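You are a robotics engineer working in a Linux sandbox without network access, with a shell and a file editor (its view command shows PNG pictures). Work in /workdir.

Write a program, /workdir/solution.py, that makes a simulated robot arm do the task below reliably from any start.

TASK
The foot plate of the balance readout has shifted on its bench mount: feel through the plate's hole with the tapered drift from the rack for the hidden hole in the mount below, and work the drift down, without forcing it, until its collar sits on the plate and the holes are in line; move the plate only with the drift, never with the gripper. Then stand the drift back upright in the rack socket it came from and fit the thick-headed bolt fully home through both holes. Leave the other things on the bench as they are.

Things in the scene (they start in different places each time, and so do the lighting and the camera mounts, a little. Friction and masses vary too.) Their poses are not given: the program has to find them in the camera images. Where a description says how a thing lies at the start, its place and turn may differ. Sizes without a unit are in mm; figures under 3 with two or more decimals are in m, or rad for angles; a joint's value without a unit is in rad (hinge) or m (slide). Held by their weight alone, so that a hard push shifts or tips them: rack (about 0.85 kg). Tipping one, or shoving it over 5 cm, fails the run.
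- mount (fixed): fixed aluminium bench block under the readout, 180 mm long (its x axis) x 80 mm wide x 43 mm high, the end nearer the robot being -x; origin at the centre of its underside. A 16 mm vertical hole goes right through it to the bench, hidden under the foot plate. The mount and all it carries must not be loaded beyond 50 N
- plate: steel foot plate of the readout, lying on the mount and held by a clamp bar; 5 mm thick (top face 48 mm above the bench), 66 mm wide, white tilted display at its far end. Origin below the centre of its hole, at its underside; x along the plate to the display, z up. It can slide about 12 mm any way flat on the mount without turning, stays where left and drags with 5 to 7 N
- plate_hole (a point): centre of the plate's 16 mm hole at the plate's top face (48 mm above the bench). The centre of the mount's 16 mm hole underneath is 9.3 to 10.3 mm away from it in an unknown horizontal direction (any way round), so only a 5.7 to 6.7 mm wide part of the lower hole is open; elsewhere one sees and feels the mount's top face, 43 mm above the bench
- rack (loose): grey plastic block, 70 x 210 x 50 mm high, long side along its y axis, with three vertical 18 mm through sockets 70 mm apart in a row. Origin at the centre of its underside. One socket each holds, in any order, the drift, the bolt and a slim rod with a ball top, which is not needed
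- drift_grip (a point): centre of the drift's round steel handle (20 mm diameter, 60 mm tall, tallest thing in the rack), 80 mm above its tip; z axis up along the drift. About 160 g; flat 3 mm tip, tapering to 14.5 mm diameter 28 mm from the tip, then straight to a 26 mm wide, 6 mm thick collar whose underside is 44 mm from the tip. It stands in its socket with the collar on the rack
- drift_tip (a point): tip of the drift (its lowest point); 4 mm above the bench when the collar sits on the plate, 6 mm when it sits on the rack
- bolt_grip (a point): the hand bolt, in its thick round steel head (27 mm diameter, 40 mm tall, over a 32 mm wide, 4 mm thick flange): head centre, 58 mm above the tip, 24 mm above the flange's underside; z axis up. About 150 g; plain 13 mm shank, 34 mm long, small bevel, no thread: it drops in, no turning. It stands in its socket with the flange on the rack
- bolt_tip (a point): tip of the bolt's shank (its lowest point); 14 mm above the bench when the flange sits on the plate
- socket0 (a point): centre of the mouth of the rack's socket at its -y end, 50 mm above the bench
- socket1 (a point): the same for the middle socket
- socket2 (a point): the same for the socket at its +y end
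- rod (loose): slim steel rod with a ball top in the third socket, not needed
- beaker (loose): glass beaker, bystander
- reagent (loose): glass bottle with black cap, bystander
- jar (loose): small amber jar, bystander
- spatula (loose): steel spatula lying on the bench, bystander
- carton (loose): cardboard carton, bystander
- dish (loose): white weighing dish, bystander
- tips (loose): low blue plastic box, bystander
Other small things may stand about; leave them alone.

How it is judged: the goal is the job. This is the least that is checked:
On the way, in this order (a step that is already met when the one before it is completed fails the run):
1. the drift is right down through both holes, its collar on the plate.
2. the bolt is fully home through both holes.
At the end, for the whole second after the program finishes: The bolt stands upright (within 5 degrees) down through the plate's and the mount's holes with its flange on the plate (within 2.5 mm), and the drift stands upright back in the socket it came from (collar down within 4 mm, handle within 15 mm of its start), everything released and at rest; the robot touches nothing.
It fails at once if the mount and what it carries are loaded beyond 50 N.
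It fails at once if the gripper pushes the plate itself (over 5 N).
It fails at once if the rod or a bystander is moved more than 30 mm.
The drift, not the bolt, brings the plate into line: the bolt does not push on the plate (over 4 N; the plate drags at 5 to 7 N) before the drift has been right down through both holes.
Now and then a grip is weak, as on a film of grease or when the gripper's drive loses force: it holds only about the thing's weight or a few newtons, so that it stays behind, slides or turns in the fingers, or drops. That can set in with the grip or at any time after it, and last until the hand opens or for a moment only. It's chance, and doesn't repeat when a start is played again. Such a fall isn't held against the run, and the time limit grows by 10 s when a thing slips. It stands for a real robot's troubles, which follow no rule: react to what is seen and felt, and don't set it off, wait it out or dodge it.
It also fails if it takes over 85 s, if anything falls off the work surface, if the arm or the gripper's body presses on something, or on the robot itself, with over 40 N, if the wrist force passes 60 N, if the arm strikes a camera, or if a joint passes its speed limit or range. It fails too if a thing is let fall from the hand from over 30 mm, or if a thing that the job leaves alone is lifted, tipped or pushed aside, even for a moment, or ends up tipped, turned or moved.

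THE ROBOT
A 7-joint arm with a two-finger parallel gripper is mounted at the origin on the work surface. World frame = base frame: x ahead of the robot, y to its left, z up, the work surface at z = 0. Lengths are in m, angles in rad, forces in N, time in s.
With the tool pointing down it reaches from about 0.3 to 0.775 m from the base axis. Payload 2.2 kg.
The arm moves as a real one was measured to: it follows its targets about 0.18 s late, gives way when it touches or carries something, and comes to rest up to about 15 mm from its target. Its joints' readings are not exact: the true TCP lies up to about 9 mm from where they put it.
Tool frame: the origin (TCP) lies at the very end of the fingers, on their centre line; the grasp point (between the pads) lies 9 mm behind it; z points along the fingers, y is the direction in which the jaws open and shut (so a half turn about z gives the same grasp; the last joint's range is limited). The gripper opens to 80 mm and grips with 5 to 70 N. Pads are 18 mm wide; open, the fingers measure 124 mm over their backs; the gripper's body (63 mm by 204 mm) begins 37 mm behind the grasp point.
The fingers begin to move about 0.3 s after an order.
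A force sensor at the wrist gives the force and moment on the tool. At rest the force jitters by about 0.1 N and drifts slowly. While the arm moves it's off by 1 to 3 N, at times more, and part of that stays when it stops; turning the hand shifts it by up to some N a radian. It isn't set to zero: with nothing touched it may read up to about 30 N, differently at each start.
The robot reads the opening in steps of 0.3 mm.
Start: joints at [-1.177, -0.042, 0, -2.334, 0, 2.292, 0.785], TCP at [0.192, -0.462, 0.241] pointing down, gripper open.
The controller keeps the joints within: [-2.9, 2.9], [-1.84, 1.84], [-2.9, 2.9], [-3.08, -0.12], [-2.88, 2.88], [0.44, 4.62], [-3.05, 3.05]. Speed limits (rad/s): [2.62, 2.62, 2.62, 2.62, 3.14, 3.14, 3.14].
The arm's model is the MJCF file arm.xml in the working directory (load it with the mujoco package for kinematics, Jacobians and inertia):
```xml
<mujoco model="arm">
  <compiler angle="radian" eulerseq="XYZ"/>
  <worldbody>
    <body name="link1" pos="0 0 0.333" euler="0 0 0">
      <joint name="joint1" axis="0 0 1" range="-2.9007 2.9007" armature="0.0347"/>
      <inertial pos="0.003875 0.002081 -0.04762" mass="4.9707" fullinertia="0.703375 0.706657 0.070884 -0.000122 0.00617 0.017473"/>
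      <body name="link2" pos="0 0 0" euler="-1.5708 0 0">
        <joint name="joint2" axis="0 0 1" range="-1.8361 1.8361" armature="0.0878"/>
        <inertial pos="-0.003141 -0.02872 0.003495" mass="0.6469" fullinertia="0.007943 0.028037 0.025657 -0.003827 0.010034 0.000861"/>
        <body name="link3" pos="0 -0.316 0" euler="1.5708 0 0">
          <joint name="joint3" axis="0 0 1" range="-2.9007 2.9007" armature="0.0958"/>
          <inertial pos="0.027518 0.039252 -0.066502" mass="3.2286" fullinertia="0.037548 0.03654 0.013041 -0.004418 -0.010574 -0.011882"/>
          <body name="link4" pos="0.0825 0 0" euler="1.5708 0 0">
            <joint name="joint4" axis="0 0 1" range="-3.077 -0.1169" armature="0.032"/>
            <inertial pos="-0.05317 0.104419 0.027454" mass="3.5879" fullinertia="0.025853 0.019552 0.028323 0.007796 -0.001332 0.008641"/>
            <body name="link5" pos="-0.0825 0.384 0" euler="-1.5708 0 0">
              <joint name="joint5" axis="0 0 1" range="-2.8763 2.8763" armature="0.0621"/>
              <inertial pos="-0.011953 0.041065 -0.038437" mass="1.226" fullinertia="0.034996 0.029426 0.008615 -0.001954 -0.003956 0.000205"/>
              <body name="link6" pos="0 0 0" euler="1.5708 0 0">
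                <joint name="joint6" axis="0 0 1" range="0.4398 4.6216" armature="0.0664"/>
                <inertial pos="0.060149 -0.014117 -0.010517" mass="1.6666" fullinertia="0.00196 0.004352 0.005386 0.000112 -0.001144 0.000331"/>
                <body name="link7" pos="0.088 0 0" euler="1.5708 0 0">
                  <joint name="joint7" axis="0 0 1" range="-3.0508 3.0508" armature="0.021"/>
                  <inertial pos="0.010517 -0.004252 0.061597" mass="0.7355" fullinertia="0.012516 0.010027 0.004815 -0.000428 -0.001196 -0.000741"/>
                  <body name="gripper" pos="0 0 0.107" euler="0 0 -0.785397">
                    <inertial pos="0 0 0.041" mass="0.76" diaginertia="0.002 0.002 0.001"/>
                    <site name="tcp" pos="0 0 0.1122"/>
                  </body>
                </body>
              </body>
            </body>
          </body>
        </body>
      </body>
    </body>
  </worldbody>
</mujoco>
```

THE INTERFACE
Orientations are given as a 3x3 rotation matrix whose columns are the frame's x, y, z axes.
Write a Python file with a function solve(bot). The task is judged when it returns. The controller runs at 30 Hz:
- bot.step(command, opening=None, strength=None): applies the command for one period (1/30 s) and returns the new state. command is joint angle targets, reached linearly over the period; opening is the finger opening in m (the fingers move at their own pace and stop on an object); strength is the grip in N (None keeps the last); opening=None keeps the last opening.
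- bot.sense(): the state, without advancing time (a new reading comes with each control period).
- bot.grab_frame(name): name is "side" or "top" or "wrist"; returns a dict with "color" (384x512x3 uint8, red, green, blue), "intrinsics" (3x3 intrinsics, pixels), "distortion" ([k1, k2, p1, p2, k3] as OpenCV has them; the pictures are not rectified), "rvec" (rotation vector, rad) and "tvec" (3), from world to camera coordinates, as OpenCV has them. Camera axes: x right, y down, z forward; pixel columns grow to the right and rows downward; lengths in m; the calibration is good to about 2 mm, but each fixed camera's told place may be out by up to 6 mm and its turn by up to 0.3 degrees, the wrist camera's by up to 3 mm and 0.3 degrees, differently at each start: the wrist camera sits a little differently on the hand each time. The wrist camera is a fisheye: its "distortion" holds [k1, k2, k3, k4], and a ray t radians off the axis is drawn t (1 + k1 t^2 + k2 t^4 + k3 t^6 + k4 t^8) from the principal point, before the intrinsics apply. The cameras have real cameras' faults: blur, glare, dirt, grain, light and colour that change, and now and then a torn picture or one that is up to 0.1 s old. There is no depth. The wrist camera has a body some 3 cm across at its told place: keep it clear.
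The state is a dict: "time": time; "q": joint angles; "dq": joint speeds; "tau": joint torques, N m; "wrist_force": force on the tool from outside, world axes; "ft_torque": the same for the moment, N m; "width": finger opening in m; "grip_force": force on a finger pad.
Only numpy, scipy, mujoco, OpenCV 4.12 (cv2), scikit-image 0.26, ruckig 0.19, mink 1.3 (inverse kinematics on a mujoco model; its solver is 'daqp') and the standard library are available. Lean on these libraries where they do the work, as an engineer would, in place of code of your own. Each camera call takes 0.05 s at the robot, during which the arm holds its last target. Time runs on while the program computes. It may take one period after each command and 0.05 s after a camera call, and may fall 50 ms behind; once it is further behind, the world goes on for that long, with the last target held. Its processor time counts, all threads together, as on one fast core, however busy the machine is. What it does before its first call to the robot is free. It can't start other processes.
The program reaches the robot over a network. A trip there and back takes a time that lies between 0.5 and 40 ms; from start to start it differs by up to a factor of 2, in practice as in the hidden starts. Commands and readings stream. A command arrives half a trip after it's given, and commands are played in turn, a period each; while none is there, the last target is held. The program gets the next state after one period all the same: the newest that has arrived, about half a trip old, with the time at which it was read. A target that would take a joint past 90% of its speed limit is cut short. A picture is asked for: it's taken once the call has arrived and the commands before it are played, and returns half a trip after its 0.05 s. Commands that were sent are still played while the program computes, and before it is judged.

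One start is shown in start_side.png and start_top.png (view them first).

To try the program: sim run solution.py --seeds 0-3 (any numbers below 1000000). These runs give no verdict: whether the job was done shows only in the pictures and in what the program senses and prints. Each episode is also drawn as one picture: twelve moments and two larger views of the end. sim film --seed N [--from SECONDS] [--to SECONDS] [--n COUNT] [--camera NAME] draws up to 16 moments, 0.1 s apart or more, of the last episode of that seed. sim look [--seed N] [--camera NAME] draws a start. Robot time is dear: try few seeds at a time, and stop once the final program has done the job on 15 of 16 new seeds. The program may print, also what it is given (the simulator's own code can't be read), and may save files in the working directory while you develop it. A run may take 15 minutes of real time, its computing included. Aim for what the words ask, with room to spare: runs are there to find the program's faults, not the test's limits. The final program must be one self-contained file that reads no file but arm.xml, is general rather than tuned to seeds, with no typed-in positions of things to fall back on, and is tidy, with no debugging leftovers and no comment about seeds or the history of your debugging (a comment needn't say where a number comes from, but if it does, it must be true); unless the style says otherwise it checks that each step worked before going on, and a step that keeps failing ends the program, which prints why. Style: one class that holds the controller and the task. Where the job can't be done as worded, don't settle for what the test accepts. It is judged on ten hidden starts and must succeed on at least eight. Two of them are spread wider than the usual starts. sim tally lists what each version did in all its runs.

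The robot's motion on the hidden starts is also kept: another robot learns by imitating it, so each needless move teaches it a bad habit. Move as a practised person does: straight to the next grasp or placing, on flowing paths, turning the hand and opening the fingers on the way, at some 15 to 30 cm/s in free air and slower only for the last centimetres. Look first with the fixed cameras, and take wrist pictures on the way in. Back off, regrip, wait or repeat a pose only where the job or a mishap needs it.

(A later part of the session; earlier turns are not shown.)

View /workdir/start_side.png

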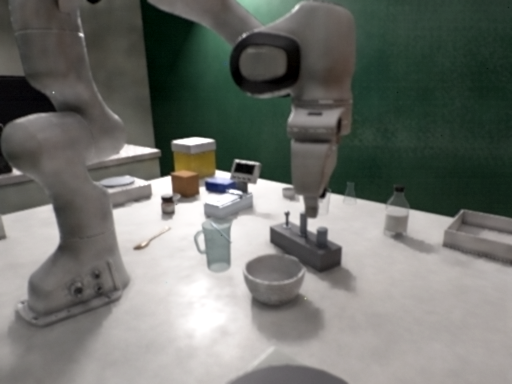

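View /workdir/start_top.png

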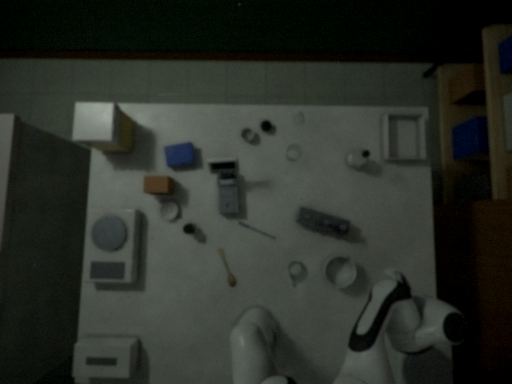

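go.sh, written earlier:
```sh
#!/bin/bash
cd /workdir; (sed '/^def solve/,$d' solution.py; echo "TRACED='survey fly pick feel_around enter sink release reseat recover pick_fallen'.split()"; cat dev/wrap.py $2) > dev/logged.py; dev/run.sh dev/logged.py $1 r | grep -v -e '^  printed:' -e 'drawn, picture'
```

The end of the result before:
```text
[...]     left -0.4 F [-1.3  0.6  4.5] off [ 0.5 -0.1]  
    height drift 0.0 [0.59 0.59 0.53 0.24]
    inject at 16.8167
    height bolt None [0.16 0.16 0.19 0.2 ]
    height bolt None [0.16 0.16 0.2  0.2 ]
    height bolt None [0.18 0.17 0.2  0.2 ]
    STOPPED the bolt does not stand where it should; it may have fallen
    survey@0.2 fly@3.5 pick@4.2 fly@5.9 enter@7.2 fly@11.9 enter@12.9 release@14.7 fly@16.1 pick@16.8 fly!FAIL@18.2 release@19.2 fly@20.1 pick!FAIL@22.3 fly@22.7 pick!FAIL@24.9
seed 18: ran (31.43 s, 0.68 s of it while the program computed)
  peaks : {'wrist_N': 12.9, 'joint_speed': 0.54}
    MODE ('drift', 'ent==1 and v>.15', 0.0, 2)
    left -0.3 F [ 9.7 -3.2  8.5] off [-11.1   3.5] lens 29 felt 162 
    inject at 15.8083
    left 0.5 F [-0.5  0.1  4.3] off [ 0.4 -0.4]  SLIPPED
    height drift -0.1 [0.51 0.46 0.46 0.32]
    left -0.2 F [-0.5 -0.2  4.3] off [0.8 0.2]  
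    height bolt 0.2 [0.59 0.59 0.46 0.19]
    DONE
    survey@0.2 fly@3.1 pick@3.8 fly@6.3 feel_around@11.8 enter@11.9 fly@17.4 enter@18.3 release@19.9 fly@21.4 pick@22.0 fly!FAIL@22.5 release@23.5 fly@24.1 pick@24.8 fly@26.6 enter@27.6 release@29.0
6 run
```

```bash
cd /workdir && wc solution.py && cat -n solution.py | sed -n 1,420p
```

```bash
cd /workdir && cat -n solution.py | sed -n 420,800p
```

```bash
cd /workdir && cat -n solution.py | sed -n '800,$p'; cat dev/go.sh dev/inject.py dev/modes.py dev/ed.py dev/wrap.py
```

```text
 1036  6143 52523 solution.py
     1	"""Line up the readout's foot plate with the drift, put the drift back and fit the bolt.
     2	
     3	Things are found by fitting their edges to the pictures: roughly in the top camera, then
     4	finely in the wrist camera on the way in. Motion is a sum of overlapping minimum-jerk strokes,
     5	followed with feed-forward of the arm's lag and joint friction. Holes are entered by feel.
     6	
     7	Lengths are in m. The hand frame has its origin at the TCP, x towards the wrist camera and z up.
     8	A pose is (x, y, z, angle); the angle is about z, except for a held tool, which turns about y.
     9	"""
    10	from collections import deque
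    11	from functools import partial
    12	from itertools import permutations, product
    13	from types import SimpleNamespace
    14	
    15	import cv2
    16	import mujoco
    17	import numpy as np
    18	from scipy.ndimage import maximum_filter
    19	from scipy.stats import norm, qmc
    20	
    21	# The arm's servo, as identified from its torque readings.
    22	PERIOD = 1 / 30
    23	DELAY = 0.063
    24	JOINT_STIFFNESS = np.diag([40, 30, 50, 25, 35, 25, 10.0])
    25	JOINT_DAMPING = np.diag([4, 6, 5, 5, 3, 2, 1.0])
    26	FLANGE_STIFFNESS = np.repeat([400.0, 15.0], 3)
    27	FLANGE_DAMPING = np.repeat([37.0, 2.0], 3)
    28	FRICTION = np.array([0.82, 1.2, 0.9, 1.01, 0.5, 0.58, 0.51])
    29	TORQUE_BIAS = np.array([-0.5, -0.24, 0, 0.15, 0, -0.12, -0.07])
    30	HAND_OVERWEIGHT = 2.3
    31	
    32	# What the joint readings lack on average, calibrated with the wrist camera.
    33	READING_ERROR = np.array([0, 6.1, 3.4, -1.3, 13.9, -11.9, -19.6]) * 1e-3
    34	
    35	# Joint 3 stays at zero; joints 1, 2 and 4 also make up for the wrist's tracking error.
    36	MOVING = [0, 1, 3, 4, 5, 6]
    37	CARRYING = [0, 1, 3]
    38	DEAD_BAND = np.array([0.3, 0.4, np.inf, 0.5, 4, 2.5, 8]) * 1e-3
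    39	
    40	UP = np.array([0.0, 0.0, 1.0])
    41	FLANGE = 0.1122 * UP
    42	PAD_HEIGHT = 0.009
    43	PALM_HEIGHT = 0.046
    44	GRIP_FORCE = 65
    45	FINGER_ROOM = 0.022
    46	
    47	RACK_TOP = 0.050
    48	SOCKET_PITCH = 0.070
    49	PLATE_TOP = 0.048
    50	PLATE_THICKNESS = 0.005
    51	HOLE_RADIUS = 0.008
    52	HOLE_OFFSET = 0.0098
    53	BOTTLE_TOP = 0.15
    54	DISPLAY_TOP = 0.172
    55	SCREEN_REACH = 0.148
    56	
    57	# Tools, measured from the underside of the collar. Each part is (bottom, top, radius at each).
    58	DRIFT = SimpleNamespace(
    59	    name="drift", length=0.044, grip=0.036, top=0.066, width=0.020, weight=1.6,
    60	    parts=[(-0.044, -0.016, 0.0015, 0.00725), (-0.016, 0, 0.00725, 0.00725),
    61	           (0, 0.006, 0.013, 0.013), (0.006, 0.066, 0.010, 0.010)])
    62	BOLT = SimpleNamespace(
    63	    name="bolt", length=0.034, grip=0.032, top=0.044, width=0.027, weight=1.5,
    64	    parts=[(-0.034, 0, 0.0065, 0.0065), (0, 0.004, 0.016, 0.016), (0.004, 0.044, 0.0135, 0.0135)])
    65	ROD = SimpleNamespace(
    66	    name="rod", top=0.052,
    67	    parts=[(0, 0.003, 0.011, 0.011), (0.003, 0.036, 0.0035, 0.0035), (0.043, 0.045, 0.008, 0.008)])
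    68	TOOLS = (DRIFT, BOLT, ROD)
    69	
    70	DRAWS = np.vstack([np.zeros(4), norm.ppf(qmc.Halton(4, seed=0).random(6000))])
    71	SHARP, SOFT = 0.8, 2.0
    72	GOOD_FIT = 0.45
    73	CHANCE_FIT = 0.25
    74	
    75	
    76	def about_z(angle):
    77	    c, s = np.cos(angle), np.sin(angle)
    78	    return np.array([[c, -s, 0], [s, c, 0], [0, 0, 1]])
    79	
    80	
    81	def about_y(angle):
    82	    c, s = np.cos(angle), np.sin(angle)
    83	    return np.array([[c, 0, s], [0, 1, 0], [-s, 0, c]])
    84	
    85	
    86	def heading(angle):
    87	    return np.array([np.cos(angle), np.sin(angle), 0.0])
    88	
    89	
    90	def spread(*sigmas):
    91	    return np.diag(np.square(sigmas))
    92	
    93	
    94	def ease(u):
    95	    u = np.clip(u, 0, 1)
    96	    return u ** 3 * (10 - 15 * u + 6 * u * u)
    97	
    98	
    99	# Edge models. Each row is a point, its tangent, and 1 if the darker side is known to be the left.
   100	
   101	def line(a, b, dark=0, step=0.006):
   102	    a, span = np.array(a, float), np.subtract(b, a)
   103	    length = np.linalg.norm(span)
   104	    n = max(2, int(length / step))
   105	    points = a + np.outer((np.arange(n) + 0.5) / n, span)
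   106	    return np.c_[points, np.tile(span / length, (n, 1)), np.full(n, dark)]
   107	
   108	
   109	def polyline(corners, dark=0, step=0.006):
   110	    return np.vstack([line(a, b, dark, step) for a, b in zip(corners, corners[1:])])
   111	
   112	
   113	def ring(radius, z, n, dark=0):
   114	    angle = np.arange(n) * 2 * np.pi / n
   115	    c, s = np.cos(angle), np.sin(angle)
   116	    return np.c_[radius * c, radius * s, np.full(n, z), -s, c, np.zeros(n), np.full(n, dark)]
   117	
   118	
   119	def rack_edges(eye):
   120	    """The rack, from the centre of its top face."""
   121	    corners = np.array([[1, -1, 0], [1, 1, 0], [-1, 1, 0], [-1, -1, 0], [1, -1, 0]]) * [0.035, 0.1046, 0]
   122	    edges, down = [], -RACK_TOP * UP
   123	    for a, b in zip(corners, corners[1:]):
   124	        side_seen = np.cross(b - a, UP) @ (eye - a) > 0
   125	        edges.append(line(a, b, dark=not side_seen))
   126	        if side_seen:
   127	            edges += [line(a + down, b + down, 1, 0.01), line(a, a + down, 0, 0.01), line(b + down, b, 0, 0.01)]
   128	    return np.vstack(edges)
   129	
   130	
   131	def plate_edges(eye):
   132	    """The plate and the display's screen, from the centre of the plate's hole."""
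   133	    rim = [(0.07, 0.033, 0), (-0.034, 0.033, 0), (-0.034, -0.033, 0), (0.07, -0.033, 0)]
   134	    screen = [(0.1366, -0.046, 0.0701), (0.1582, -0.046, 0.107), (0.1582, 0.046, 0.107), (0.1366, 0.046, 0.0701)]
   135	    return np.vstack([polyline(rim), polyline(screen + screen[:1], 1), ring(0.0085, 0, 40, 1)])
   136	
   137	
   138	def pad_edges(width, eye):
   139	    """The outlines of the black finger pads, in the hand frame."""
   140	    y = width / 2 - 0.0004
   141	    pad = np.array([(0.0072, y + 0.009, 0.0186), (0.0072, y + 0.009, 0.003), (0.0072, y, 0.003),
   142	                    (-0.009, y, 0.003), (-0.009, y, 0.0186), (-0.009, y + 0.007, 0.0186)])
   143	    return np.vstack([polyline(pad[::-1], 1, 0.0015), polyline(pad * [1, -1, 1], 1, 0.0015)])
   144	
   145	
   146	def behind_tool(tool, eye, points):
   147	    """Which points the tool hides from an eye above it, all in the tool's frame."""
   148	    levels = np.vstack([np.linspace((z0, r0), (z1, r1), 2 + int((z1 - z0) / 0.003)) for z0, z1, r0, r1 in tool.parts])
   149	    rays = eye - points
   150	    along = (levels[:, 0] - points[:, 2:]) / rays[:, 2:]
   151	    radial = np.hypot(points[:, :1] + along * rays[:, :1], points[:, 1:2] + along * rays[:, 1:2])
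   152	    return np.any((along > 1e-3) & (radial < levels[:, 1] - 0.0003), axis=1)
   153	
   154	
   155	def tool_edges(tool, eye, low=0.0, origin=0.0):
   156	    """The tool's visible outline above a height, from a point on its axis."""
   157	    eye = eye + origin * UP
   158	    bearing, distance = np.arctan2(eye[1], eye[0]), np.hypot(eye[0], eye[1])
   159	    edges = []
   160	    for z0, z1, r0, r1 in tool.parts:
   161	        edges.append(ring(r1, z1, 24) if z1 > 0 else ring(r0, z0, 20 if z0 == -tool.length else 0))
   162	        reach = (r0 + (r1 - r0) * (eye[2] - z0) / (z1 - z0)) / max(distance, 1e-6)
   163	        if reach < 1:
   164	            for side in (-1, 1):
   165	                out = heading(bearing + side * np.arccos(reach))
   166	                edges.append(line(r0 * out + z0 * UP, r1 * out + z1 * UP, step=0.0025))
   167	        if z0 == 0:
   168	            edges.append(ring(r0, z0, 24))
   169	    edges = np.vstack(edges)
   170	    edges = edges[(edges[:, 2] >= low) & ~behind_tool(tool, eye, edges[:, :3])]
   171	    edges[:, 2] -= origin
   172	    return edges
   173	
   174	
   175	class PlateFitter:
   176	    """The arm's controller, its vision and the task."""
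   177	
   178	    def __init__(self, bot):
   179	        self.bot = bot
   180	        self.model = mujoco.MjModel.from_xml_path("arm.xml")
   181	        self.data = mujoco.MjData(self.model)
   182	        self.state = self.previous = bot.sense()
   183	        self.q_ref = self.state["q"].copy()
   184	        position, axes, _ = self.kinematics(self.q_ref)
   185	        self.origin = np.r_[position, np.arctan2(axes[1, 0], axes[0, 0])]
   186	        self.strokes = []
   187	        self.sent = deque([(self.now, self.q_ref)], maxlen=10)
   188	        self.drag = np.c_[TORQUE_BIAS, FRICTION]
   189	        self.drag_cov = np.array([spread(0.3 * f, 0.1 * f) for f in FRICTION])
   190	        self.urge = np.zeros(7)
   191	        self.press = np.zeros(3)
   192	        self.press_wanted = np.zeros(3)
   193	        self.touching = False
   194	        self.forces = deque([self.state["wrist_force"]], maxlen=8)
   195	        self.tips = deque(maxlen=7)
   196	        self.force_zero = self.state["wrist_force"]
   197	        self.opening = self.state["width"]
   198	
   199	        self.mount = None
   200	        self.rack = self.plate = self.held = None
   201	        self.bottles = []
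   202	        self.stands = {tool.name: partial(self.socket_of, tool) for tool in TOOLS}
   203	        self.likeness = np.zeros((len(TOOLS), 3))
   204	        self.lens_angles = np.radians(np.arange(0, 360, 5))
   205	        self.lens_votes = np.zeros(len(self.lens_angles))
   206	
   207	    # ---------------------------------------------------------------- controller
   208	
   209	    @property
   210	    def now(self):
   211	        return self.state["time"]
   212	
   213	    @property
   214	    def force(self):
   215	        return np.mean(list(self.forces)[-2:], axis=0) - self.force_zero
   216	
   217	    @property
   218	    def goal(self):
   219	        """The hand pose in which the strokes will end."""
   220	        return self.reference(self.now + 100)
   221	
   222	    @property
   223	    def tip_in_hand(self):
   224	        if self.held is None:
   225	            return np.zeros(3)
   226	        tool, pose = self.held.tool, self.held.pose
   227	        return pose[:3] - (tool.grip + tool.length) * about_y(pose[3]) @ UP
   228	
   229	    @property
   230	    def tip(self):
   231	        return self.kinematics(self.state["q"], self.tip_in_hand)[0]
   232	
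   233	    def kinematics(self, q, point=np.zeros(3)):
   234	        """Position and Jacobian of a point of the hand, and the hand's axes."""
   235	        self.data.qpos[:] = q + READING_ERROR
   236	        mujoco.mj_kinematics(self.model, self.data)
   237	        mujoco.mj_comPos(self.model, self.data)
   238	        axes = self.data.site_xmat[0].reshape(3, 3) * [1, -1, -1]
   239	        position = self.data.site_xpos[0] + axes @ point
   240	        jacobian = np.zeros((6, 7))
   241	        mujoco.mj_jac(self.model, self.data, jacobian[:3], jacobian[3:], position, self.model.site_bodyid[0])
   242	        return position, axes, jacobian
   243	
   244	    def joints_for(self, pose):
   245	        q = self.q_ref.copy()
   246	        for _ in range(3):
   247	            position, axes, jacobian = self.kinematics(q)
   248	            error = np.r_[pose[:3] - position, cv2.Rodrigues(about_z(pose[3]) @ axes.T)[0].ravel()]
   249	            q[MOVING] += np.linalg.lstsq(jacobian[:, MOVING], error, rcond=None)[0]
   250	        return q
   251	
   252	    def reference(self, time):
   253	        pose = self.origin.copy()
   254	        for start, duration, shift, velocity in self.strokes:
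   255	            u = min((time - start) / duration, 1)
   256	            pose += shift * ease(u) + velocity * duration * (u if u < 0 else u * (1 - u) ** 3 * (1 + 3 * u))
   257	        return pose
   258	
   259	    def stroke(self, shift, duration, wait=0.0):
   260	        """Add a smooth displacement to the motion under way; returns the time at which it ends."""
   261	        start = self.now + PERIOD + DELAY + wait
   262	        self.strokes.append((start, duration, np.r_[shift, 0][:4], np.zeros(4)))
   263	        return start + duration
   264	
   265	    def halt(self, duration=0.3):
   266	        """Drop the rest of the motion and brake."""
   267	        start = self.now + PERIOD + DELAY
   268	        pose = self.reference(start)
   269	        velocity = (pose - self.reference(start - 0.01)) / 0.01
   270	        self.origin, self.strokes = pose, [(start, duration, velocity * duration / 2, velocity)]
   271	        self.wait(duration)
   272	
   273	    def wait(self, duration):
   274	        end = self.now + duration
   275	        while self.now < end:
   276	            self.tick()
   277	
   278	    def creep(self, velocity):
   279	        """One period of slow motion under force control."""
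   280	        self.stroke(velocity * PERIOD, 4 * PERIOD)
   281	        self.tick()
   282	
   283	    def tick(self, lead=0.0):
   284	        """Send the joint targets for which the servo gives the torque that the reference needs."""
   285	        self.origin = self.origin + sum(s[2] for s in self.strokes if s[0] + s[1] <= self.now)
   286	        self.strokes = [s for s in self.strokes if s[0] + s[1] > self.now]
   287	        q, point, pose = self.state["q"], self.tip_in_hand, self.reference(self.now)
   288	        tip, _, jacobian = self.kinematics(q, point)
   289	        self.tips.append(tip)
   290	        miss = pose[:3] + about_z(pose[3]) @ point - tip
   291	
   292	        # In contact, height that cannot be reached becomes a vertical spring force, so that
   293	        # it neither pushes sideways nor swamps the friction compensation.
   294	        blocked = min(miss[2] + 0.0006, 0) * self.touching * UP
   295	        self.q_ref = self.joints_for(pose - np.r_[blocked, 0])
   296	        before, target, after = (
   297	            self.joints_for(self.reference(self.now + DELAY + lead + k * PERIOD) - np.r_[blocked, 0])
   298	            for k in range(3))
   299	        speed = (after - before) / (2 * PERIOD)
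   300	        acceleration = (after - 2 * target + before) / PERIOD ** 2
   301	        error = self.q_ref - q
   302	        error[2] = 0
   303	        error[CARRYING] = np.linalg.solve(jacobian[:3, CARRYING], miss - blocked)
   304	
   305	        flange = self.kinematics(q, FLANGE)[2]
   306	        stiffness = flange.T * FLANGE_STIFFNESS @ flange + JOINT_STIFFNESS
   307	        damping = flange.T * FLANGE_DAMPING @ flange + JOINT_DAMPING
   308	        inertia = np.zeros((7, 7))
   309	        mujoco.mj_makeM(self.model, self.data)
   310	        mujoco.mj_fullM(self.model, self.data, inertia)
   311	        load = jacobian[2] * (HAND_OVERWEIGHT + (self.held.tool.weight if self.held else 0))
   312	        if not self.touching and self.now > self.previous["time"]:
   313	            self.learn_friction(stiffness, damping, inertia, load)
   314	
   315	        self.urge += 0.6 * (np.clip((0.15 * speed + error) / DEAD_BAND, -1, 1) - self.urge)
   316	        self.press += 0.3 * (self.press_wanted - self.press)
   317	        friction = self.drag[:, 0] + 0.95 * self.drag[:, 1] * self.urge
   318	        contact = (self.press + 600 * blocked) @ jacobian[:3]
   319	        torque = inertia @ acceleration + damping @ speed + load + friction + contact
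   320	        command = q + (target - self.q_ref) + 1.3 * error + np.linalg.solve(stiffness, torque)
   321	        command = np.clip(command, self.model.jnt_range[:, 0] + 0.02, self.model.jnt_range[:, 1] - 0.02)
   322	
   323	        self.previous, self.state = self.state, self.bot.step(command, self.opening, GRIP_FORCE)
   324	        self.sent.extend([(self.now - PERIOD, self.sent[-1][1]), (self.now, command)])
   325	        self.forces.append(self.state["wrist_force"])
   326	        if self.held and self.state["grip_force"] < GRIP_FORCE / 2:
   327	            self.held.slipped = True
   328	
   329	    def learn_friction(self, stiffness, damping, inertia, load):
   330	        """Kalman update of each joint's torque bias and friction from the torque it took."""
   331	        new, old = self.state, self.previous
   332	        dt = new["time"] - old["time"]
   333	        times, commands = zip(*self.sent)
   334	        command = np.array([np.interp(self.now - dt / 2 - DELAY, times, c) for c in np.transpose(commands)])
   335	        speed = (new["q"] - old["q"]) / dt
   336	        viscous, inertial = damping @ speed, inertia @ (new["dq"] - old["dq"]) / dt
   337	        spent = stiffness @ (command - (new["q"] + old["q"]) / 2) - viscous - inertial - load
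   338	        noise = (0.1 * FRICTION) ** 2 + (0.15 * viscous) ** 2 + (0.3 * inertial) ** 2
   339	        for j in MOVING:
   340	            cov, (bias, friction) = self.drag_cov[j], self.drag[j]
   341	            cov += spread(0.08, 0.02) * [1 + 30 * np.abs(speed).max(), 1] * FRICTION[j] ** 2 * dt
   342	            if min(new["dq"][j] * np.sign(speed[j]), old["dq"][j] * np.sign(speed[j]), abs(speed[j])) > 0.003:
   343	                row = np.array([1, np.sign(speed[j])])
   344	            elif abs(spent[j] - bias) > friction:
   345	                row = np.array([1, np.sign(spent[j] - bias)])
   346	            else:
   347	                continue
   348	            gain = cov @ row / (row @ cov @ row + noise[j])
   349	            self.drag[j] += gain * (spent[j] - row @ self.drag[j])
   350	            cov -= np.outer(gain, row @ cov)
   351	
   352	    # ---------------------------------------------------------------- pictures and edge fitting
   353	
   354	    def make_view(self, frame):
   355	        axes = cv2.Rodrigues(np.asarray(frame["rvec"], float))[0].T
   356	        grey = cv2.cvtColor(frame["color"], cv2.COLOR_RGB2GRAY).astype(np.float32)
   357	        shade = np.log(grey + 0.1 * np.median(grey[100:280:4, 130:380:4]) + 1)
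   358	        slopes = {}
   359	        for blur in (SHARP, SOFT):
   360	            smooth = cv2.GaussianBlur(shade, (0, 0), blur) * max(0.8 * blur, 1) / 8
   361	            slopes[blur] = cv2.merge([cv2.Sobel(smooth, -1, 1, 0), cv2.Sobel(smooth, -1, 0, 1)])
   362	        return SimpleNamespace(eye=-axes @ frame["tvec"], axes=axes, intrinsics=frame["intrinsics"],
   363	                               distortion=np.asarray(frame["distortion"], float), shade=shade, slopes=slopes,
   364	                               hides=None, turn=about_z)
   365	
   366	    def wrist_view(self):
   367	        """A wrist picture, its pose corrected for the joint readings and the camera's mounting."""
   368	        if self.strokes:
   369	            self.tick(lead=0.025)
   370	        state = self.state
   371	        view = self.make_view(self.bot.grab_frame("wrist"))
   372	        self.state = self.bot.sense()
   373	        told, told_axes, _ = self.kinematics(state["q"] - READING_ERROR)
   374	        position, axes, jacobian = self.kinematics(state["q"])
   375	        view.eye, view.axes = position + axes @ told_axes.T @ (view.eye - told), axes @ told_axes.T @ view.axes
   376	        if self.mount is None:
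   377	            self.calibrate_mount(view, position, axes)
   378	        hand_axes = view.axes @ self.mount.axes.T
   379	        view.eye = view.eye - hand_axes @ self.mount.error
   380	        view.hand = view.eye - hand_axes @ self.mount.eye, hand_axes
   381	        view.twist = jacobian @ state["dq"]
   382	        view.hides = partial(self.behind_hand, view)
   383	        return view
   384	
   385	    def in_hand_frame(self, view, hides):
   386	        return SimpleNamespace(**{**vars(view), "eye": self.mount.eye, "axes": self.mount.axes,
   387	                                  "hides": hides, "turn": about_y})
   388	
   389	    def calibrate_mount(self, view, position, axes):
   390	        """Find where the wrist camera really sits from where it sees the finger pads."""
   391	        self.mount = SimpleNamespace(eye=(view.eye - position) @ axes, axes=axes.T @ view.axes, error=np.zeros(3))
   392	        pose, _, score = self.fit(self.in_hand_frame(view, None), partial(pad_edges, self.state["width"]),
   393	                                  np.zeros(4), spread(0.002, 0.002, 0.002, 0.002))
   394	        if score > GOOD_FIT:
   395	            self.mount.error = pose[:3]
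   396	            self.mount.eye = self.mount.eye - pose[:3]
   397	
   398	    @staticmethod
   399	    def project(view, points):
   400	        local = ((points - view.eye) @ view.axes).reshape(-1, 1, 3)
   401	        local[..., 2] = np.maximum(local[..., 2], 1e-3)
   402	        if len(view.distortion) == 4:
   403	            pixels = cv2.fisheye.distortPoints(local[..., :2] / local[..., 2:], view.intrinsics, view.distortion)
   404	        else:
   405	            pixels = cv2.projectPoints(local, np.zeros(3), np.zeros(3), view.intrinsics, view.distortion)[0]
   406	        return pixels.reshape(points.shape[:-1] + (2,))
   407	
   408	    def behind_gripper(self, local):
   409	        """Which points of the hand frame the fingers or the palm hide from the wrist camera."""
   410	        eye = self.mount.eye
   411	        hidden = local[:, 2] > eye[2] - 0.01
   412	        for z in (0.002, 0.012, 0.025, PALM_HEIGHT):
   413	            along = (z - local[:, 2:]) / (eye[2] - local[:, 2:])
   414	            x, y = (local + along * (eye - local))[:, :2].T
   415	            outward = np.abs(y) - self.state["width"] / 2
   416	            if z == PALM_HEIGHT:
   417	                inside = (x < 0.033) & (np.abs(y) < 0.105)
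   418	            else:
   419	                inside = (np.abs(x) < 0.011) & (np.abs(outward - 0.011) < 0.013)
   420	            hidden |= inside & (along[:, 0] > -0.1)
```

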